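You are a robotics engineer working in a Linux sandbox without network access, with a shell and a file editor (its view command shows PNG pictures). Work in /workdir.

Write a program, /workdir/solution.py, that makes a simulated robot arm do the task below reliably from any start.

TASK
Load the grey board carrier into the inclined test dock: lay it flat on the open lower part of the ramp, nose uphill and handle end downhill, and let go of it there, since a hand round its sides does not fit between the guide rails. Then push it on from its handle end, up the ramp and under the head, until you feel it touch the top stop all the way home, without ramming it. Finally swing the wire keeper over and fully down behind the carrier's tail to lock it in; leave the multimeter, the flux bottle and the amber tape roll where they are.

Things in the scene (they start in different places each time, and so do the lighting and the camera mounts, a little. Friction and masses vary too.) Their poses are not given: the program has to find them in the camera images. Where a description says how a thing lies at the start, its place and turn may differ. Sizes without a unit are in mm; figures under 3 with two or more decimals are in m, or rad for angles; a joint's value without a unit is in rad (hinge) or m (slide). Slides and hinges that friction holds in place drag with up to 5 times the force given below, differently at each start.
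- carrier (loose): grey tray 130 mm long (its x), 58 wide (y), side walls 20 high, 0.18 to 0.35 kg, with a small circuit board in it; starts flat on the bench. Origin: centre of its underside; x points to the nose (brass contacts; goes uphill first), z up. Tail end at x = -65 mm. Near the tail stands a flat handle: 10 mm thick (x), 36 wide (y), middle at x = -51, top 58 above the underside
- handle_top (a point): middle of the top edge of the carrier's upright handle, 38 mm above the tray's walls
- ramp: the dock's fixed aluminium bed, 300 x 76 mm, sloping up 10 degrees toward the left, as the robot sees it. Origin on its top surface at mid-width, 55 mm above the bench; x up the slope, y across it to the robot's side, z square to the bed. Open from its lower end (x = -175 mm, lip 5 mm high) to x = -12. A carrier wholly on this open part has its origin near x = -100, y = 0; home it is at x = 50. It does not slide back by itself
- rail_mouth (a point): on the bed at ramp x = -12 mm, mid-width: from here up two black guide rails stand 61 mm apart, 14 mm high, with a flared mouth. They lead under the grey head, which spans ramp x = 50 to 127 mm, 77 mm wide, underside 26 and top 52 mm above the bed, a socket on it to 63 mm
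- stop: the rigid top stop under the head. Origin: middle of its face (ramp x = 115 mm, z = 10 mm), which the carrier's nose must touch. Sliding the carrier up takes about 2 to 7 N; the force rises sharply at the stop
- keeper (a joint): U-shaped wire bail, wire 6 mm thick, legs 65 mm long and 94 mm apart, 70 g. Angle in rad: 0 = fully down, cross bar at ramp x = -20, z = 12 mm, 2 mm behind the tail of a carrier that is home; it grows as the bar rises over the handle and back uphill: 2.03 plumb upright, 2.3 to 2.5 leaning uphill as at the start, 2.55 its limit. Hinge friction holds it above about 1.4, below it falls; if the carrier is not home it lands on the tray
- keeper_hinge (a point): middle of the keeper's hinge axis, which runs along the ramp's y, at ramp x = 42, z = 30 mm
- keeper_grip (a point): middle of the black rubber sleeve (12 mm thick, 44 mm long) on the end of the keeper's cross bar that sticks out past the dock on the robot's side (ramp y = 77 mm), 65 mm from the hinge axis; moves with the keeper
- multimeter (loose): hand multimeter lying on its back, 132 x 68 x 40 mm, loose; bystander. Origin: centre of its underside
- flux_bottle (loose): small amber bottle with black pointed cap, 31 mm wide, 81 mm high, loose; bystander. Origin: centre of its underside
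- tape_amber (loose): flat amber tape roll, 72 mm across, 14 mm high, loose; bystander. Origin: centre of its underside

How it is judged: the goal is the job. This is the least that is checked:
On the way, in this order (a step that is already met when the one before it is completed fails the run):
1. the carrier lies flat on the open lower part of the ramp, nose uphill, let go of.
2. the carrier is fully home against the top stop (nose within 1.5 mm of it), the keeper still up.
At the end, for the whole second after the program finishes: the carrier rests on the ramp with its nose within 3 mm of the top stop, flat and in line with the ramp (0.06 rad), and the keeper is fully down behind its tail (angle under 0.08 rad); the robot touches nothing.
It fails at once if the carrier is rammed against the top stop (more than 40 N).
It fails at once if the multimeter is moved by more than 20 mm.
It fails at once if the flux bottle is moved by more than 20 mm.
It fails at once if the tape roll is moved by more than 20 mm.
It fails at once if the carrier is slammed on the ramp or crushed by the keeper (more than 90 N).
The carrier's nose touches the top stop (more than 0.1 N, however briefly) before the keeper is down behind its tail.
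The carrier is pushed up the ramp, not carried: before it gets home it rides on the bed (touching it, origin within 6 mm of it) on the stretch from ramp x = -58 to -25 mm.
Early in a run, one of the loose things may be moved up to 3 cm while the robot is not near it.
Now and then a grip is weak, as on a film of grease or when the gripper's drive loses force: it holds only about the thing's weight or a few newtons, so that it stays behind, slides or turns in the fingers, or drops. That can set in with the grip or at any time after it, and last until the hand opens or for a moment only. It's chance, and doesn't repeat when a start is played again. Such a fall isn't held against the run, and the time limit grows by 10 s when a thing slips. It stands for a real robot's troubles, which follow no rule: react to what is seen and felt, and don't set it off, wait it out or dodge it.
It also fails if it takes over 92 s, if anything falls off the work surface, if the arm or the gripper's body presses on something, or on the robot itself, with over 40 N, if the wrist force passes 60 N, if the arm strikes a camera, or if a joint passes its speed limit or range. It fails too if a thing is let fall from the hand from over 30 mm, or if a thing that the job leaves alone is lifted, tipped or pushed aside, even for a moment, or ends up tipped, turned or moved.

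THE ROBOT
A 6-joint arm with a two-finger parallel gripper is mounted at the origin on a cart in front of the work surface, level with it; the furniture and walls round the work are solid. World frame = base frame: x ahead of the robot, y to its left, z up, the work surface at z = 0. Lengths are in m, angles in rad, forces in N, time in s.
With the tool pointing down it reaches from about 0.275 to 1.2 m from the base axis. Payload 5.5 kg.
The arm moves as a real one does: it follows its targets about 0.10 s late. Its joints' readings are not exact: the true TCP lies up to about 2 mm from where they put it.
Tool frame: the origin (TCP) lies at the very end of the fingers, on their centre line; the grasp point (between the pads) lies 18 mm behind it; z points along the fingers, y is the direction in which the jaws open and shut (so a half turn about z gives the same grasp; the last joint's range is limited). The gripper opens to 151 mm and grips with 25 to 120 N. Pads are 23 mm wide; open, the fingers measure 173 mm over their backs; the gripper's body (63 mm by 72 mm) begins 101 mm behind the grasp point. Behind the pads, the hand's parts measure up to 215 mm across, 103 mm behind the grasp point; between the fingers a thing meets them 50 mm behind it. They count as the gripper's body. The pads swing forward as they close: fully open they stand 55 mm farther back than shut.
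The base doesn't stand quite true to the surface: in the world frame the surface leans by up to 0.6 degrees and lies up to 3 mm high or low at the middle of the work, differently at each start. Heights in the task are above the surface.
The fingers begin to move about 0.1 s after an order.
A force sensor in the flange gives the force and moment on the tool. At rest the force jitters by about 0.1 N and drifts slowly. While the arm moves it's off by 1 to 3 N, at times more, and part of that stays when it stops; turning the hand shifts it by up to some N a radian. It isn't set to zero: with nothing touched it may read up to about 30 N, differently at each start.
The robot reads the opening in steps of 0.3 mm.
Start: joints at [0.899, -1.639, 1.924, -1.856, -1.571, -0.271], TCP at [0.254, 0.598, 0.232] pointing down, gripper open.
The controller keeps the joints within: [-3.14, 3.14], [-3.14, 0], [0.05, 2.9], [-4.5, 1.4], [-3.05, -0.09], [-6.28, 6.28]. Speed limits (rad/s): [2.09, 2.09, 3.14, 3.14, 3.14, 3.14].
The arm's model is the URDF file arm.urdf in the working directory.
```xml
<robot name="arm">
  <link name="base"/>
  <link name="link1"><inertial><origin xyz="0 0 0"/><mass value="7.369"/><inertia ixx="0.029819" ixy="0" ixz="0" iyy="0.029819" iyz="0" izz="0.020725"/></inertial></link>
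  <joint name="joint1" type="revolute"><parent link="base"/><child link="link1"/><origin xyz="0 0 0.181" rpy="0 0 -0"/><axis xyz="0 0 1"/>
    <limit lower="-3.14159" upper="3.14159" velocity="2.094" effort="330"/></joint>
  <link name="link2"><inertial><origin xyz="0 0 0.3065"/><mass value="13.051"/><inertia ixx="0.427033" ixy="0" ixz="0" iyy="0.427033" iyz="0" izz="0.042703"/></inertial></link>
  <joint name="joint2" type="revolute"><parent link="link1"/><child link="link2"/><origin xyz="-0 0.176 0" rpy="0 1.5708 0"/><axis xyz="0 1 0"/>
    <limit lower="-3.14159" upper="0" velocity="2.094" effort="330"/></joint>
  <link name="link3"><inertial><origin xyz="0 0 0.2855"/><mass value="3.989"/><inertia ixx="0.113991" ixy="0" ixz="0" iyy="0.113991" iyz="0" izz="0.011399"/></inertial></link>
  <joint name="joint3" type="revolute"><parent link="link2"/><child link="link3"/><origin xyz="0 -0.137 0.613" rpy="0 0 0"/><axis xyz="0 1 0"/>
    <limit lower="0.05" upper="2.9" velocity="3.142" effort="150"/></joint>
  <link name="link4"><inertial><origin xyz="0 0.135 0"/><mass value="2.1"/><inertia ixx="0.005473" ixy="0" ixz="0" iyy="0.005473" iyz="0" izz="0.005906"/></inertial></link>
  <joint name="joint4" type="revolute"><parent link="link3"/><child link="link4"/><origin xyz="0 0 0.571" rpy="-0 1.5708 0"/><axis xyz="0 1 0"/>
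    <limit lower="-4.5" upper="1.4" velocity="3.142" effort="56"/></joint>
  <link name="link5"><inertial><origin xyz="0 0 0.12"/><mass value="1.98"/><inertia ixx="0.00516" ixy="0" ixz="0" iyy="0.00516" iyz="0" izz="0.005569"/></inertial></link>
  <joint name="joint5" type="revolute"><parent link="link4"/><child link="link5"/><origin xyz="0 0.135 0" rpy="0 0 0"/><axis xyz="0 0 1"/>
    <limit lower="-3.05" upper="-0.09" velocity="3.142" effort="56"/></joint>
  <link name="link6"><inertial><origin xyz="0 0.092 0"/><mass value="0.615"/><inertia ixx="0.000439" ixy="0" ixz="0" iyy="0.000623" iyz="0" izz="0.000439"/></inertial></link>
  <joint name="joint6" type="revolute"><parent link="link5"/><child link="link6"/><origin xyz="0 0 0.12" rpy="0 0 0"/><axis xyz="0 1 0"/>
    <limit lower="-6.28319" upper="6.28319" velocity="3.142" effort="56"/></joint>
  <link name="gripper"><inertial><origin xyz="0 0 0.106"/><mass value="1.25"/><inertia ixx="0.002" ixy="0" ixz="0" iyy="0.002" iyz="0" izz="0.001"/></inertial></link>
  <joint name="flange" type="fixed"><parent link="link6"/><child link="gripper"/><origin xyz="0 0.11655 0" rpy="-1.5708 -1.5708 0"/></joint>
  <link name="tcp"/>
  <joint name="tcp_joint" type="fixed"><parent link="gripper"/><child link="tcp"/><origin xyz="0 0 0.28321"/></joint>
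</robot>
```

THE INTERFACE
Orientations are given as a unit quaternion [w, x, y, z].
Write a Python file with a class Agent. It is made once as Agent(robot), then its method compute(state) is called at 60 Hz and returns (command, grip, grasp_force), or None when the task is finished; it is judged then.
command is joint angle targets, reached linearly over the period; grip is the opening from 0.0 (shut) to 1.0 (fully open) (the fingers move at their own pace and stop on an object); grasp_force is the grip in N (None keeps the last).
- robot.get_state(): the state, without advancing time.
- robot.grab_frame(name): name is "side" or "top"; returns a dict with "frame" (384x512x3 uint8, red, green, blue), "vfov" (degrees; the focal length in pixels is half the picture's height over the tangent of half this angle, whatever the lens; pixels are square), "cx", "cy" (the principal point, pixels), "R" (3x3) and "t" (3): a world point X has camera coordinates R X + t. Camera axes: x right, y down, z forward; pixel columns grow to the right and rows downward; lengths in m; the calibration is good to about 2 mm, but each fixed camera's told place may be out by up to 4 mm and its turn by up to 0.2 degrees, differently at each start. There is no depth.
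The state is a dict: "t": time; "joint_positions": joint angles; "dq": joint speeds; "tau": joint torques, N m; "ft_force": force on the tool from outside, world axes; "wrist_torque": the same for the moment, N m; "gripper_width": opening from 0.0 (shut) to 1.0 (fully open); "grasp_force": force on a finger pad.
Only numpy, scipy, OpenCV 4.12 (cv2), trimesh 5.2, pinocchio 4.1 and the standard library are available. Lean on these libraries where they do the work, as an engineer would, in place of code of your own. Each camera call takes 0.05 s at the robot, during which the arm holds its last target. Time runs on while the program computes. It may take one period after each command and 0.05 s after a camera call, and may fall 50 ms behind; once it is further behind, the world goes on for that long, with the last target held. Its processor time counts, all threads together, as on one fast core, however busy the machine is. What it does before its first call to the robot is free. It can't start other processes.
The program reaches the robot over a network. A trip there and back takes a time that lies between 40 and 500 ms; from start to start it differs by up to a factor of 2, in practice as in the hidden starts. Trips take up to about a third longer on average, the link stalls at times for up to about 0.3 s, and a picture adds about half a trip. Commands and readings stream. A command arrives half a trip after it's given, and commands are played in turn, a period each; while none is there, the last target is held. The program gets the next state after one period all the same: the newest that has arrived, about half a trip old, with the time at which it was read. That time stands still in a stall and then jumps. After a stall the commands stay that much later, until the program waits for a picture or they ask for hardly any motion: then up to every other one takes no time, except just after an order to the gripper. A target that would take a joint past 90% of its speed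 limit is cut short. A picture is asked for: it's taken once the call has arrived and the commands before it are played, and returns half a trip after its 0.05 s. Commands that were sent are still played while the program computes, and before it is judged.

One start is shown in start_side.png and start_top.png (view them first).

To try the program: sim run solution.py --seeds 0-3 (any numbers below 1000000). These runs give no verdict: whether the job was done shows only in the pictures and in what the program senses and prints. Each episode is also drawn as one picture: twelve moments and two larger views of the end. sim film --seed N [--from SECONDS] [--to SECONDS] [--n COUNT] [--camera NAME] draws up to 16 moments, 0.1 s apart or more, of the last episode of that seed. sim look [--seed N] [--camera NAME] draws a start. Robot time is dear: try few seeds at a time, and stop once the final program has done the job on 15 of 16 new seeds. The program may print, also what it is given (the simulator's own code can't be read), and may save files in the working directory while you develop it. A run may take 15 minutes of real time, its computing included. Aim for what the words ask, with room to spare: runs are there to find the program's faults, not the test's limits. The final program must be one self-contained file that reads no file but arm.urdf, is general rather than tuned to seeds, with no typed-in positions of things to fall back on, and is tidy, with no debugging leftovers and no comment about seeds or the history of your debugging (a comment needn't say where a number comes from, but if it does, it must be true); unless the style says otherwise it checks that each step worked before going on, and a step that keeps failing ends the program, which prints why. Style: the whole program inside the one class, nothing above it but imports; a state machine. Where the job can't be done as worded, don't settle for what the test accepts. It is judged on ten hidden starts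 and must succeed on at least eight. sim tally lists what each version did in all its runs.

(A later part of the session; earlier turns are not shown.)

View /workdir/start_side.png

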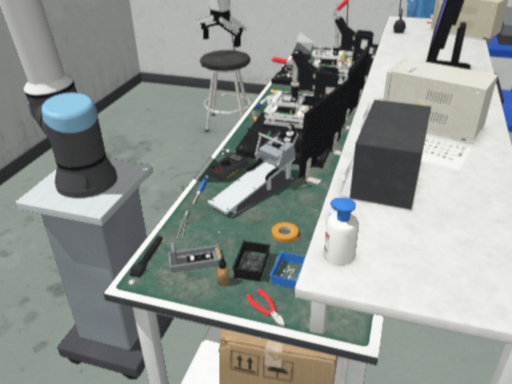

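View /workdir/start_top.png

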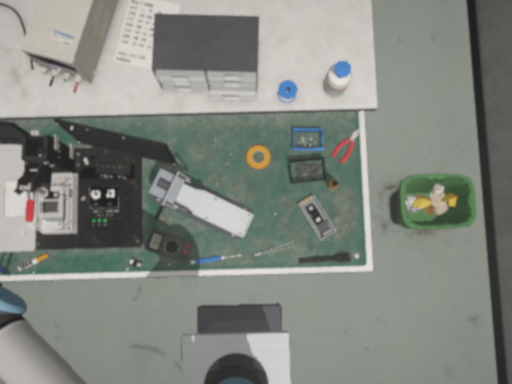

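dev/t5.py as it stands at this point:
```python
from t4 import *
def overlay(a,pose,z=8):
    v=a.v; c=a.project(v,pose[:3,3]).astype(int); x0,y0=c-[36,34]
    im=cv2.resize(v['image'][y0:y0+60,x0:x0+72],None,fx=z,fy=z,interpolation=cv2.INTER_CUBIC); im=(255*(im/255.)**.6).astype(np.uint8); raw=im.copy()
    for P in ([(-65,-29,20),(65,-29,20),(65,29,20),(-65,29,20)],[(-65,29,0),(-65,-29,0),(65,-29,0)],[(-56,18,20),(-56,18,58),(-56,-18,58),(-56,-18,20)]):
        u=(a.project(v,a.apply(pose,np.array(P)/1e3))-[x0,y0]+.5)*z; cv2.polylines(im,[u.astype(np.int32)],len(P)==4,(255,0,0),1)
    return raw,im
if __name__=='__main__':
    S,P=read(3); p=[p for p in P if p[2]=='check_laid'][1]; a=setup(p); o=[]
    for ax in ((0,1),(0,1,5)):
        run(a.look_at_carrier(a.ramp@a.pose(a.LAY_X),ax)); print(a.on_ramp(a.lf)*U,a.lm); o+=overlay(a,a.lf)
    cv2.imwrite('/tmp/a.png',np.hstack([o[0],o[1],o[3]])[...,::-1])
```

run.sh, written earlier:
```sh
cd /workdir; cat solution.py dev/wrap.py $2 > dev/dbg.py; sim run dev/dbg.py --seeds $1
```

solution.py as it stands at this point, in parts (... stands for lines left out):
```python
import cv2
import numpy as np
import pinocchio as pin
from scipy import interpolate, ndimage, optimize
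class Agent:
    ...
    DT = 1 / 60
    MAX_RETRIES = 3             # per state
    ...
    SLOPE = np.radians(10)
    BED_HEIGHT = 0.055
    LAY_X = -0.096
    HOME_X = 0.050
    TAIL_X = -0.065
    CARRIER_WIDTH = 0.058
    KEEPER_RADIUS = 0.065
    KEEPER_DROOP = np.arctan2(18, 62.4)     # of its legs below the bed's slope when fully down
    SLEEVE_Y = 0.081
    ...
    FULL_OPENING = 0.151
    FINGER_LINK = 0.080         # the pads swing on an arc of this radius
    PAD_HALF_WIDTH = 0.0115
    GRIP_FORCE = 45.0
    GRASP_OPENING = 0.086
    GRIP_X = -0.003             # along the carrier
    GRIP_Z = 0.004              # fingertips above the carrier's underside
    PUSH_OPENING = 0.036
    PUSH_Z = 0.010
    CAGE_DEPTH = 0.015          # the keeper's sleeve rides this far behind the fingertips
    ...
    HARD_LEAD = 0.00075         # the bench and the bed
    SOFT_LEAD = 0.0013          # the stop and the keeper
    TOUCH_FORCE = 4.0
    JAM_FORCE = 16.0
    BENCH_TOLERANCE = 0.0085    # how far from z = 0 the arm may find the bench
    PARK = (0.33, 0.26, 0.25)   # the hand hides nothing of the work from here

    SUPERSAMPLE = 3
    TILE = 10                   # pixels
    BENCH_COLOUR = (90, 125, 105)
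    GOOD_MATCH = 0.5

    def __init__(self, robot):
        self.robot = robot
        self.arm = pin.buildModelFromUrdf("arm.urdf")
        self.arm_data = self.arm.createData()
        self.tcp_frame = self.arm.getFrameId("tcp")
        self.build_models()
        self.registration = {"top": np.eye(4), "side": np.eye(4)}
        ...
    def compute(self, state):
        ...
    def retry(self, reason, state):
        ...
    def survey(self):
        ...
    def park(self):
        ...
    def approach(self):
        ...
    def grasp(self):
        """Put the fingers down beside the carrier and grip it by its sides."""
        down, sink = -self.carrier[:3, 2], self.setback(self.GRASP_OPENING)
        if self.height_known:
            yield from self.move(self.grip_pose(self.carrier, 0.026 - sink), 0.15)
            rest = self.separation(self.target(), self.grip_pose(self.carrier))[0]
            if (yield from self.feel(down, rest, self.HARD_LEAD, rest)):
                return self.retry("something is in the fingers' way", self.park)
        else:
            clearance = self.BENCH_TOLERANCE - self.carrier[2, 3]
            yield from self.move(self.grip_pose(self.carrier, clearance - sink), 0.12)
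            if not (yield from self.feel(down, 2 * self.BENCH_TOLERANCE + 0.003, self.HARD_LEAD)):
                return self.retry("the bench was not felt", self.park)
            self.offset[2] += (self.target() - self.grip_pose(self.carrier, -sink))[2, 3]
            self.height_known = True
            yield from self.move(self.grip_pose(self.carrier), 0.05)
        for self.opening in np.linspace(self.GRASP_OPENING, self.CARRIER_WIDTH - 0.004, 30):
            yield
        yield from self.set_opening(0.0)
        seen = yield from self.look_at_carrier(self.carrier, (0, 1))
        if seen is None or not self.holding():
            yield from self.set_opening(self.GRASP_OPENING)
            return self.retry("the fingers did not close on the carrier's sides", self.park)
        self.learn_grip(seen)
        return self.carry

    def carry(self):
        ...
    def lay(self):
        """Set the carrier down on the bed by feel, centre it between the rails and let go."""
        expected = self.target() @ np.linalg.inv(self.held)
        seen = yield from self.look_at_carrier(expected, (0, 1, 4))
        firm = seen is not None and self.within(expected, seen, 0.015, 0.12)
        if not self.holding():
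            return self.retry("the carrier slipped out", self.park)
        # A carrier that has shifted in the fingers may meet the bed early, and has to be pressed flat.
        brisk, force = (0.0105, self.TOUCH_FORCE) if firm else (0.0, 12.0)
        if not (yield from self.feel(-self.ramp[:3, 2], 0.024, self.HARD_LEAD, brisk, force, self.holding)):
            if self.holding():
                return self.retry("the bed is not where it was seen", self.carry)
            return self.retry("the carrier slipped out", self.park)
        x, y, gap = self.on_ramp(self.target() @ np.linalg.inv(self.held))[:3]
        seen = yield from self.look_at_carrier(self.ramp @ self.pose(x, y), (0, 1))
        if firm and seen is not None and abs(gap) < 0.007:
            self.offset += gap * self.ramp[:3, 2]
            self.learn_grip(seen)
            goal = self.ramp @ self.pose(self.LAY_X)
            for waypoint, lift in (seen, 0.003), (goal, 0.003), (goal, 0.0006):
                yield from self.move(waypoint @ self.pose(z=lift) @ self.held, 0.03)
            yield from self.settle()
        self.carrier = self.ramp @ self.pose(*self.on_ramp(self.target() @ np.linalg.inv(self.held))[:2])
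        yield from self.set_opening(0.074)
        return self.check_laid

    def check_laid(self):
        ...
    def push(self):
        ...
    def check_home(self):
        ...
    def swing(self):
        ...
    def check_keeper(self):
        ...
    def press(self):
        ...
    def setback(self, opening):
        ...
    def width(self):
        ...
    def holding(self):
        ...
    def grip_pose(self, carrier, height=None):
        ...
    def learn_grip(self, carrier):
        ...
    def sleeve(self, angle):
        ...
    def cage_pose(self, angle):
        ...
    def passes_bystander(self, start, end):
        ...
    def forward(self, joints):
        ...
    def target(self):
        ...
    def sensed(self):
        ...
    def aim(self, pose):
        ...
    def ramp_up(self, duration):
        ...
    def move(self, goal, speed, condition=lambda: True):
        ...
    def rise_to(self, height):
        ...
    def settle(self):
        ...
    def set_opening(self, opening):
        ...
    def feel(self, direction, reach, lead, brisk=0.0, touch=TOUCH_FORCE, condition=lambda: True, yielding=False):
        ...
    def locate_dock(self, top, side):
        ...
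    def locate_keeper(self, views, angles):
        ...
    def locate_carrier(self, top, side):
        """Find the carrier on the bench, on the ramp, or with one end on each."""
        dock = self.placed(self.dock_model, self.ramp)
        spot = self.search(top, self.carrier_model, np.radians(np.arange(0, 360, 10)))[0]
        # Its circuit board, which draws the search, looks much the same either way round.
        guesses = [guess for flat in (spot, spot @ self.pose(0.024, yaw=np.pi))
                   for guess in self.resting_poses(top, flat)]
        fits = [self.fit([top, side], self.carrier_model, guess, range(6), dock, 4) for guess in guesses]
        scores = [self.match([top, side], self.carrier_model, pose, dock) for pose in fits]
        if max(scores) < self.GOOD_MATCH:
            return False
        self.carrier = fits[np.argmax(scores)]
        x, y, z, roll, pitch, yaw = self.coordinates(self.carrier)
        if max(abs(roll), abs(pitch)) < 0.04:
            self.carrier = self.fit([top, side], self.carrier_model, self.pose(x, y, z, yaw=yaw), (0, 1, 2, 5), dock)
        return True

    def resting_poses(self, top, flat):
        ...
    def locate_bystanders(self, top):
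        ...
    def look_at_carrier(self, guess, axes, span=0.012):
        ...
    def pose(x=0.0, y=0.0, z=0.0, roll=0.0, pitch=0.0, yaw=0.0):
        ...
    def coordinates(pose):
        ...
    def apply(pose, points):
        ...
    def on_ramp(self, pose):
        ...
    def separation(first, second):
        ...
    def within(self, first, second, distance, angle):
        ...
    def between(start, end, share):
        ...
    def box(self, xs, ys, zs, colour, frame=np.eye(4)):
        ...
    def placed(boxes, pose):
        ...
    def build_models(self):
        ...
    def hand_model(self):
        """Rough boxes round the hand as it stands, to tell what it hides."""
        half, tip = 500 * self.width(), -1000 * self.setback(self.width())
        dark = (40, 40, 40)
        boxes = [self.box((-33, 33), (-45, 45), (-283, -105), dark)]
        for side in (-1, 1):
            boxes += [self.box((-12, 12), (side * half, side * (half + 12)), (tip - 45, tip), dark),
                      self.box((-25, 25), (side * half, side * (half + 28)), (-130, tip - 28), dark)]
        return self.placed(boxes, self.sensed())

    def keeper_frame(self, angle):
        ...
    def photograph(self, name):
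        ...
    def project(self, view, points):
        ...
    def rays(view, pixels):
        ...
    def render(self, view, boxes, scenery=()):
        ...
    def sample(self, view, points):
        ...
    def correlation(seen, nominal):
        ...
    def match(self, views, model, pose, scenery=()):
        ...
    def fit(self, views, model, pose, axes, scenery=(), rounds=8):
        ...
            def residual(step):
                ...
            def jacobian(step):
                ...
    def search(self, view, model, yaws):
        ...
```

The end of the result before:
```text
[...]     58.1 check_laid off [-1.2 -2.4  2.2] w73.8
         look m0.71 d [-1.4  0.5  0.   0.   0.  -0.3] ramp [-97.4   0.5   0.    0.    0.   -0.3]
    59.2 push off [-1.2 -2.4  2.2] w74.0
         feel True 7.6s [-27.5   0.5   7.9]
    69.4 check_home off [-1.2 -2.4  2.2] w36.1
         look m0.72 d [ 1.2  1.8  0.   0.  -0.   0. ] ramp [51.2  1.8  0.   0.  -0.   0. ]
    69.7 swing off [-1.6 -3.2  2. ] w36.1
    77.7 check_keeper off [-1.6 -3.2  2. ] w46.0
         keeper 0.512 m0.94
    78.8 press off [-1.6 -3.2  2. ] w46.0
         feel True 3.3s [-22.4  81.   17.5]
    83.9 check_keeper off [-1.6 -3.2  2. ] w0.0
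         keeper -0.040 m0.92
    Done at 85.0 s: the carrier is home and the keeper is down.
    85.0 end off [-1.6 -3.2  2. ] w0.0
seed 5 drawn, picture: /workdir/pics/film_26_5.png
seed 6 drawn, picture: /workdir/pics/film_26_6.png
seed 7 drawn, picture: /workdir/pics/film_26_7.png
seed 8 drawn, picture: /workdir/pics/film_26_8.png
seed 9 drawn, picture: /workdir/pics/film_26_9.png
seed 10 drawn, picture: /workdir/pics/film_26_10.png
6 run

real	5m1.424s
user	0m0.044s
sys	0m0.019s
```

```bash
cd /workdir; python dev/logs.py decb 12.5 18 /tmp/b.png; sim film --seed 5 --from 14.8 --to 16.4 --n 12; cd dev; cat > t6.py <<'E'
from t5 import *
S,P=read('5740'); o=[]
for p in [p for p in P if p[2] in('grasp','approach')][1:3]:
    a=setup(p); run(a.look_at_carrier(a.carrier,(0,1))); o+=overlay(a,a.lf,6); print(a.lm)
cv2.imwrite('/tmp/a.png',np.hstack(o)[...,::-1])
E
cd ..; python dev/t6.py; ls -t pics | head -1
```

View /tmp/a.png

View /tmp/b.png

```text
picture: /workdir/pics/part_0_5.png
0.7212368845939636
0.49402984976768494
part_0_5.png
```

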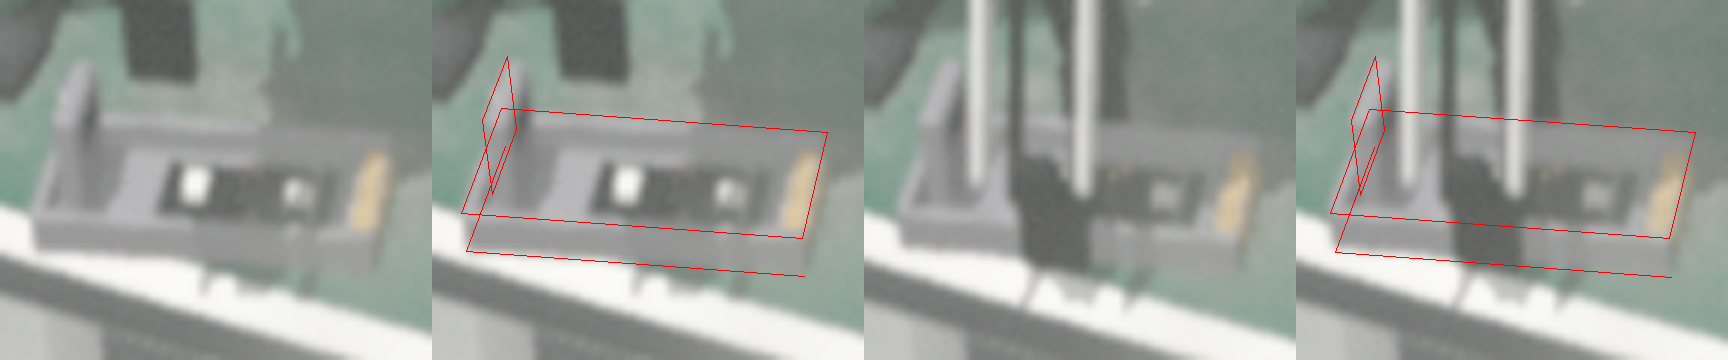

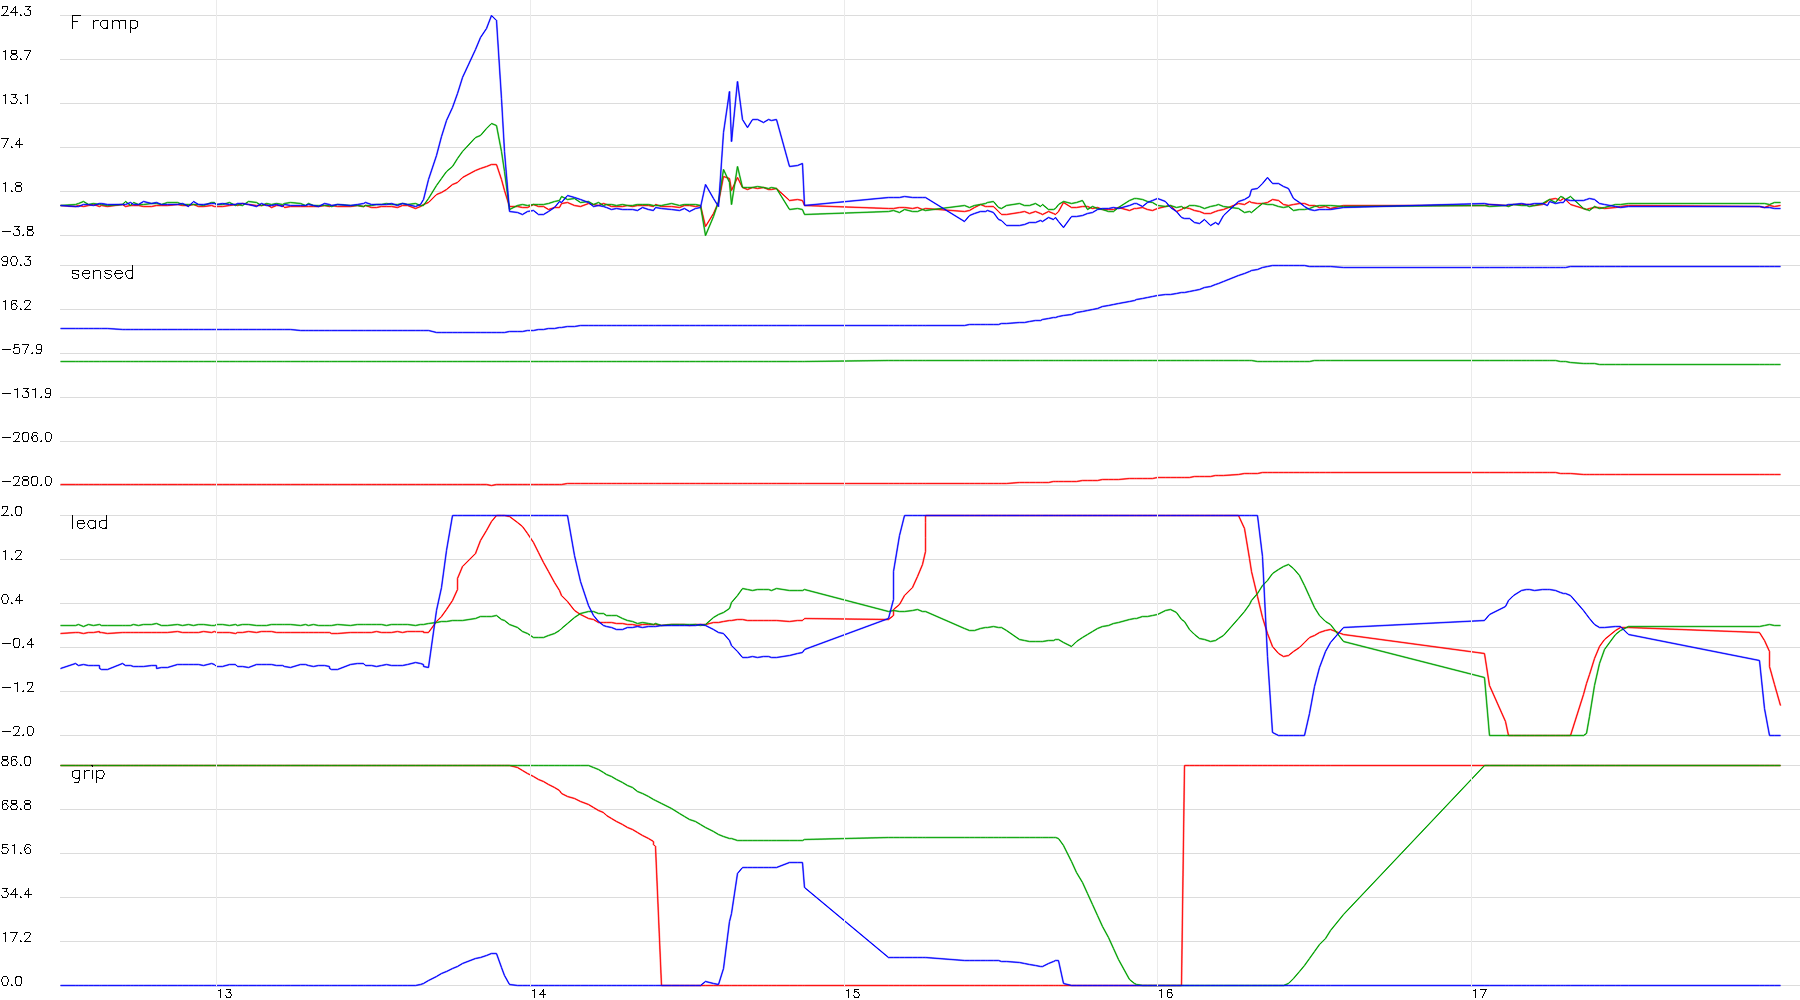

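```bash
cd /workdir; python - <<'E'
s=open('solution.py').read()
def rep(a,b):
    global s
    assert s.count(a)==1,(s.count(a),a); s=s.replace(a,b)
def block(a,b,new):
    global s
    i=s.index(a); j=s.index(b,i); s=s[:i]+new+s[j:]
rep("self.box((-25, 25)","self.box((-31, 31)")
block("        seen = yield from self.look_at_carrier(self.carrier, (0, 1))\n        if seen is None or not self.holding","        return self.carry",'''        if not self.holding():
            yield from self.set_opening(self.GRASP_OPENING)
            return self.retry("the fingers did not close on the carrier's sides", self.park)
        seen = yield from self.look_at_carrier(self.carrier, (0, 1))
        self.learn_grip(self.carrier if seen is None else seen)
''')
block("        spot = self.search(top, self.carrier_model","        x, y, z, roll, pitch, yaw = self",'''        best, tried = self.GOOD_MATCH, []
        for spot in self.search(top, self.carrier_model, np.radians(np.arange(0, 360, 10))):
            if best > self.SURE_MATCH or len(tried) == 3:
                break
            if any(self.separation(spot, other)[0] < 0.04 for other in tried):
                continue
            tried.append(spot)
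            # Its circuit board, which draws the search, looks much the same either way round.
            for flat in spot, spot @ self.pose(0.024, yaw=np.pi):
                for guess in self.resting_poses(top, flat):
                    pose = self.fit([top, side], self.carrier_model, guess, range(6), dock, 4)
                    score = self.match([top, side], self.carrier_model, pose, dock)
                    if score > best:
                        best, self.carrier = score, pose
        if best == self.GOOD_MATCH:
            return False
''')
rep("    GOOD_MATCH = 0.5\n","    GOOD_MATCH = 0.5\n    SURE_MATCH = 0.72\n")
open('solution.py','w').write(s)
E
for d in 215 180 150; do cat > dev/drop$d.py <<E

_C=Agent
class Agent(_C):
    n=0
    def compute(s,st):
        r=_C.compute(s,st)
        if r and s.held is not None and s.n<22 and (s.n or (s.state.__name__=='carry' and s.on_ramp(s.target())[0]>-$d/1e3)):
            if not s.n: print('FORCED DROP',s.on_ramp(s.target())*U)
            s.n+=1; return r[0],.064/.151,r[2]
        return r
E
done; sh dev/run.sh 11 dev/drop215.py; sh dev/run.sh 12 dev/drop180.py;  sh dev/run.sh 13 dev/drop150.py
```

```text
seed 11: ran (56.44 s, 10.7 s of it while the program computed)
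  peaks (forces smoothed over 0.04 s; joint_speed as a share of its limit): {'wrist_N': 22.87, 'joint_speed': 0.67}
  printed:
    log 4c33
    0.0 survey off [0. 0. 0.] w151.1
         keeper 2.380 m0.75
         carrier True [80.6 66.6] [ 475.9 -322.     0.6    0.    -0.     7.8] [-414.1 -159.1   18.2   -8.1    5.9  -54.1]
    0.0 approach off [0. 0. 0.] w151.1
         look m0.82 d [-3.7 26.9  0.   0.  -0.   0.1] ramp [-395.  -140.2   14.8   -8.1    5.9  -54. ]
         look m0.81 d [-0.  -0.2  0.   0.  -0.   0.3] ramp [-395.1 -140.3   14.8   -8.1    6.   -53.7]
    7.2 grasp off [0. 0. 0.] w86.0
         feel True 5.0s [-399.6 -137.8   -0.9]
         look m0.78 d [0.1 0.8 0.  0.  0.  0. ] ramp [-394.3 -139.8   14.6   -8.1    5.9  -54. ]
    14.7 carry off [ 0.1 -0.7 -3.7] w56.5
    FORCED DROP [-212.4  -54.1   34.8  177.5    3.2  -21.1]
    17.7 s, 'carry': the carrier slipped out; going to 'park'.
    17.7 park off [ 0.1 -0.7 -3.7] w64.1
    19.2 survey off [ 0.1 -0.7 -3.7] w-0.0
         carrier True [76.2 69.2 67.8 63.  70.9 62.9 66.5 61.1] [485.1 -84.6  15.   30.4   0.8  38.6] [-202.   -53.8   -4.8   26.4   10.   -23.2]
    19.7 approach off [ 0.1 -0.7 -3.7] w0.0
         look m0.86 d [ 0.7  0.2  0.  -0.   0.   0.4] ramp [-201.3  -53.9   -4.9   26.5    9.9  -22.8]
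    24.1 grasp off [ 0.1 -0.7 -3.7] w85.7
         feel True 1.4s [-204.7  -53.    -3.5]
    26.6 s, 'grasp': something is in the fingers' way; going to 'park'.
    26.6 park off [ 0.1 -0.7 -3.7] w86.0
    28.8 survey off [ 0.1 -0.7 -3.7] w86.0
         carrier True [76.6 70.  67.8 60.  71.1 62.9 68.4 62. ] [485.1 -84.6  14.9  30.3   0.8  38.6] [-202.   -53.8   -4.9   26.4   10.   -23.2]
    29.2 approach off [ 0.1 -0.7 -3.7] w86.0
         look m0.86 d [0.6 0.3 0.  0.  0.  0.4] ramp [-201.3  -53.8   -4.9   26.4    9.9  -22.8]
    33.5 grasp off [ 0.1 -0.7 -3.7] w86.0
         feel True 1.6s [-204.7  -53.    -3.7]
    36.1 s, 'grasp': something is in the fingers' way; going to 'park'.
    36.1 park off [ 0.1 -0.7 -3.7] w86.0
    38.3 survey off [ 0.1 -0.7 -3.7] w86.0
         carrier True [76.4 70.2 68.3 61.  71.1 62.7 67.  61.7] [485.1 -84.6  15.   30.4   0.8  38.7] [-202.   -53.8   -4.8   26.5   10.1  -23.2]
    38.7 approach off [ 0.1 -0.7 -3.7] w86.0
         look m0.86 d [ 0.6  0.2  0.  -0.  -0.   0.4] ramp [-201.3  -53.9   -4.8   26.5    9.9  -22.8]
    42.6 grasp off [ 0.1 -0.7 -3.7] w86.0
         feel True 1.5s [-204.7  -53.1   -3.5]
    45.3 s, 'grasp': something is in the fingers' way; going to 'park'.
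    45.3 park off [ 0.1 -0.7 -3.7] w86.0
    47.4 survey off [ 0.1 -0.7 -3.7] w86.0
         carrier True [76.4 69.7 68.2 60.6 71.2 63.3 69.  61.1] [485.1 -84.6  15.   30.3   0.8  38.7] [-202.   -53.8   -4.9   26.4   10.1  -23.1]
    47.9 approach off [ 0.1 -0.7 -3.7] w86.0
         look m0.86 d [ 0.6  0.2  0.   0.  -0.   0.4] ramp [-201.4  -53.9   -4.9   26.4    9.9  -22.8]
    52.3 grasp off [ 0.1 -0.7 -3.7] w86.0
         feel True 1.6s [-204.7  -53.    -3.7]
    Giving up in 'grasp': something is in the fingers' way.
    55.0 end off [ 0.1 -0.7 -3.7] w86.0
seed 11 drawn, picture: /workdir/pics/film_27_11.png
1 run
seed 12: ran (60.44 s, 4.3 s of it while the program computed)
  peaks (forces smoothed over 0.04 s; joint_speed as a share of its limit): {'wrist_N': 17.43, 'joint_speed': 0.71}
  printed:
    log 5be2
    0.0 survey off [0. 0. 0.] w151.1
         keeper 2.369 m0.83
         carrier True [91.1 72.7] [ 500.8 -262.6   -0.2    0.    -0.    31.3] [-284.5  -42.3   -6.2   -6.3    7.7  -39.7]
    0.0 approach off [0. 0. 0.] w151.1
         look m0.80 d [-6.  14.6  0.   0.  -0.   0.7] ramp [-280.   -27.2   -7.    -6.2    7.7  -39. ]
         look m0.83 d [ 0.2  0.   0.   0.   0.  -0.3] ramp [-279.9  -27.2   -7.    -6.3    7.7  -39.3]
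    6.1 grasp off [0. 0. 0.] w86.0
         feel True 3.2s [-284.3  -25.3  -17.7]
         look m0.75 d [ 0.1  2.9  0.   0.  -0.   0. ] ramp [-278.2  -25.    -7.3   -6.2    7.7  -39. ]
    11.8 carry off [ 1.4 -2.3  1.2] w56.5
    FORCED DROP [-178.2  -10.7   28.6  177.8    4.1  -17.7]
    14.0 s, 'carry': the carrier slipped out; going to 'park'.
    14.0 park off [ 1.4 -2.3  1.2] w59.0
    15.8 survey off [ 1.4 -2.3  1.2] w-0.0
         carrier True [  2.3 -10.5  22.5  85.8  85.3  11.8  25.2  22.4  15.2 -15.7] [ 523.3 -180.9   20.2    0.8  -18.1   83.8] [-197.7  -36.3   -0.8    3.1   -8.4   12.8]
    16.2 approach off [ 1.4 -2.3  1.2] w0.0
         look m0.77 d [ 0.6 -0.9  0.   0.   0.  -1.1] ramp [-196.9  -37.1   -0.7    3.3   -8.3   11.7]
    20.6 grasp off [ 1.4 -2.3  1.2] w84.7
         feel False 1.7s [-200.4  -36.8   -2.6]
         look m0.81 d [-0.3 -1.2  0.   0.  -0.   0. ] ramp [-197.7  -37.5   -0.9    3.1   -8.4   12.8]
    24.2 carry off [ 0.2 -2.9  1.2] w56.5
    25.6 lay off [ 0.2 -2.9  1.2] w56.5
         look m0.86 d [ 3.3  2.9  0.   0.  -2.9  0. ] ramp [-92.7   2.9  16.   -0.   -2.9  -0. ]
         feel True 4.2s [-98.    0.1  -2.1]
         look m0.82 d [0.4 1.  0.  0.  0.  0. ] ramp [-95.6   1.    0.    0.    0.    0. ]
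    31.2 check_laid off [ 0.8 -3.   0.8] w73.0
         look m0.79 d [-2.  -0.8  0.   0.   0.  -0.7] ramp [-98.   -0.8   0.    0.    0.   -0.7]
    32.4 push off [ 0.8 -3.   0.8] w74.0
         feel True 8.3s [-26.5  -0.8   7.9]
    43.4 check_home off [ 0.8 -3.   0.8] w36.1
         look m0.90 d [ 1.8 -0.5  0.   0.   0.   0. ] ramp [51.8 -0.5  0.   0.   0.   0. ]
    43.6 swing off [ 0.8 -3.   0.8] w36.1
    51.7 check_keeper off [ 0.8 -3.   0.8] w46.0
         keeper 0.298 m0.94
    52.9 press off [ 0.8 -3.   0.8] w46.0
         feel True 2.8s [-22.4  81.   16.9]
    57.6 check_keeper off [ 0.8 -3.   0.8] w0.0
         keeper -0.046 m0.94
    Done at 58.6 s: the carrier is home and the keeper is down.
    58.6 end off [ 0.8 -3.   0.8] w0.0
seed 12 drawn, picture: /workdir/pics/film_28_12.png
1 run
seed 13: ran (64.12 s, 3.87 s of it while the program computed)
  peaks (forces smoothed over 0.04 s; joint_speed as a share of its limit): {'wrist_N': 17.96, 'joint_speed': 0.69}
  printed:
    log 0a2c
    0.0 survey off [0. 0. 0.] w151.1
         keeper 2.351 m0.85
         carrier True [91.9 56.1] [ 485.1 -360.4   -2.1    0.     0.   -13.9] [-357.9  -54.     4.7   -9.8    1.4  -81.9]
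    0.0 approach off [0. 0. 0.] w151.1
         look m0.85 d [  0.2 -27.4   0.    0.    0.   -1. ] ramp [-384.5  -58.1    9.4   -9.9    1.2  -82.9]
         look m0.79 d [-0.1 -0.   0.   0.   0.  -0.2] ramp [-384.5  -58.     9.4   -9.9    1.2  -83. ]
    6.6 grasp off [0. 0. 0.] w86.0
         feel True 4.8s [-386.8  -55.1   -1.8]
         look m0.68 d [-0.1 -0.1  0.   0.  -0.   0. ] ramp [-384.6  -58.     9.4   -9.9    1.2  -82.9]
    14.3 carry off [0.  0.1 1.1] w56.5
    FORCED DROP [-147.9   -9.8   23.2  178.6    1.3  -14.6]
    17.6 s, 'carry': the carrier slipped out; going to 'park'.
    17.6 park off [0.  0.1 1.1] w59.0
    19.5 survey off [0.  0.1 1.1] w-0.0
         carrier True [-36.9  88.6  -0.5  -9.5   0.   19.9  30.5 -24.8] [ 526.8 -136.8   33.     1.3   -7.2   64.6] [-132.4   -8.4    0.8    0.8    2.7   -3.2]
    20.0 approach off [0.  0.1 1.1] w-0.0
         look m0.77 d [-0.1 -0.1  0.   0.   0.  -0.3] ramp [-132.5   -8.4    0.8    0.8    2.7   -3.6]
    24.4 grasp off [0.  0.1 1.1] w83.7
         feel False 1.7s [-135.5   -8.2   -0.5]
         look m0.76 d [-0.7 -1.8  0.   0.   0.   0. ] ramp [-133.2  -10.1    0.8    0.8    2.7   -3.2]
    28.4 carry off [-1.6  0.6  1.1] w56.5
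    29.3 lay off [-1.6  0.6  1.1] w56.7
         look m0.69 d [ 1.3  2.  -0.   0.  -0.9  0. ] ramp [-94.7   2.   16.    0.   -0.9  -0. ]
         feel True 4.6s [-98.    0.1  -2.6]
         look m0.68 d [-0.2  0.7 -0.   0.   0.   0. ] ramp [-96.2   0.7  -0.    0.    0.    0. ]
    35.5 check_laid off [-1.1  0.6 -0. ] w73.0
         look m0.81 d [-1.4 -0.8 -0.   0.   0.  -1.2] ramp [-97.4  -0.8  -0.    0.    0.   -1.2]
    36.7 push off [-1.1  0.6 -0. ] w74.0
         feel True 8.5s [-27.5  -0.8   7.9]
    47.8 check_home off [-1.1  0.6 -0. ] w36.1
         look m0.90 d [ 0.8 -1.   0.   0.   0.   0. ] ramp [50.8 -1.   0.   0.   0.   0. ]
    48.2 swing off [-1.5 -0.3 -0.2] w36.1
    56.3 check_keeper off [-1.5 -0.3 -0.2] w46.0
         keeper -0.024 m0.92
    57.4 press off [-1.5 -0.3 -0.2] w46.0
         feel True 1.6s [-22.4  81.   18.4]
    61.2 check_keeper off [-1.5 -0.3 -0.2] w0.0
         keeper -0.030 m0.92
    Done at 62.2 s: the carrier is home and the keeper is down.
    62.2 end off [-1.5 -0.3 -0.2] w0.0
seed 13 drawn, picture: /workdir/pics/film_29_13.png
1 run
```

View /workdir/pics/film_27_11.png

View /workdir/pics/film_28_12.png

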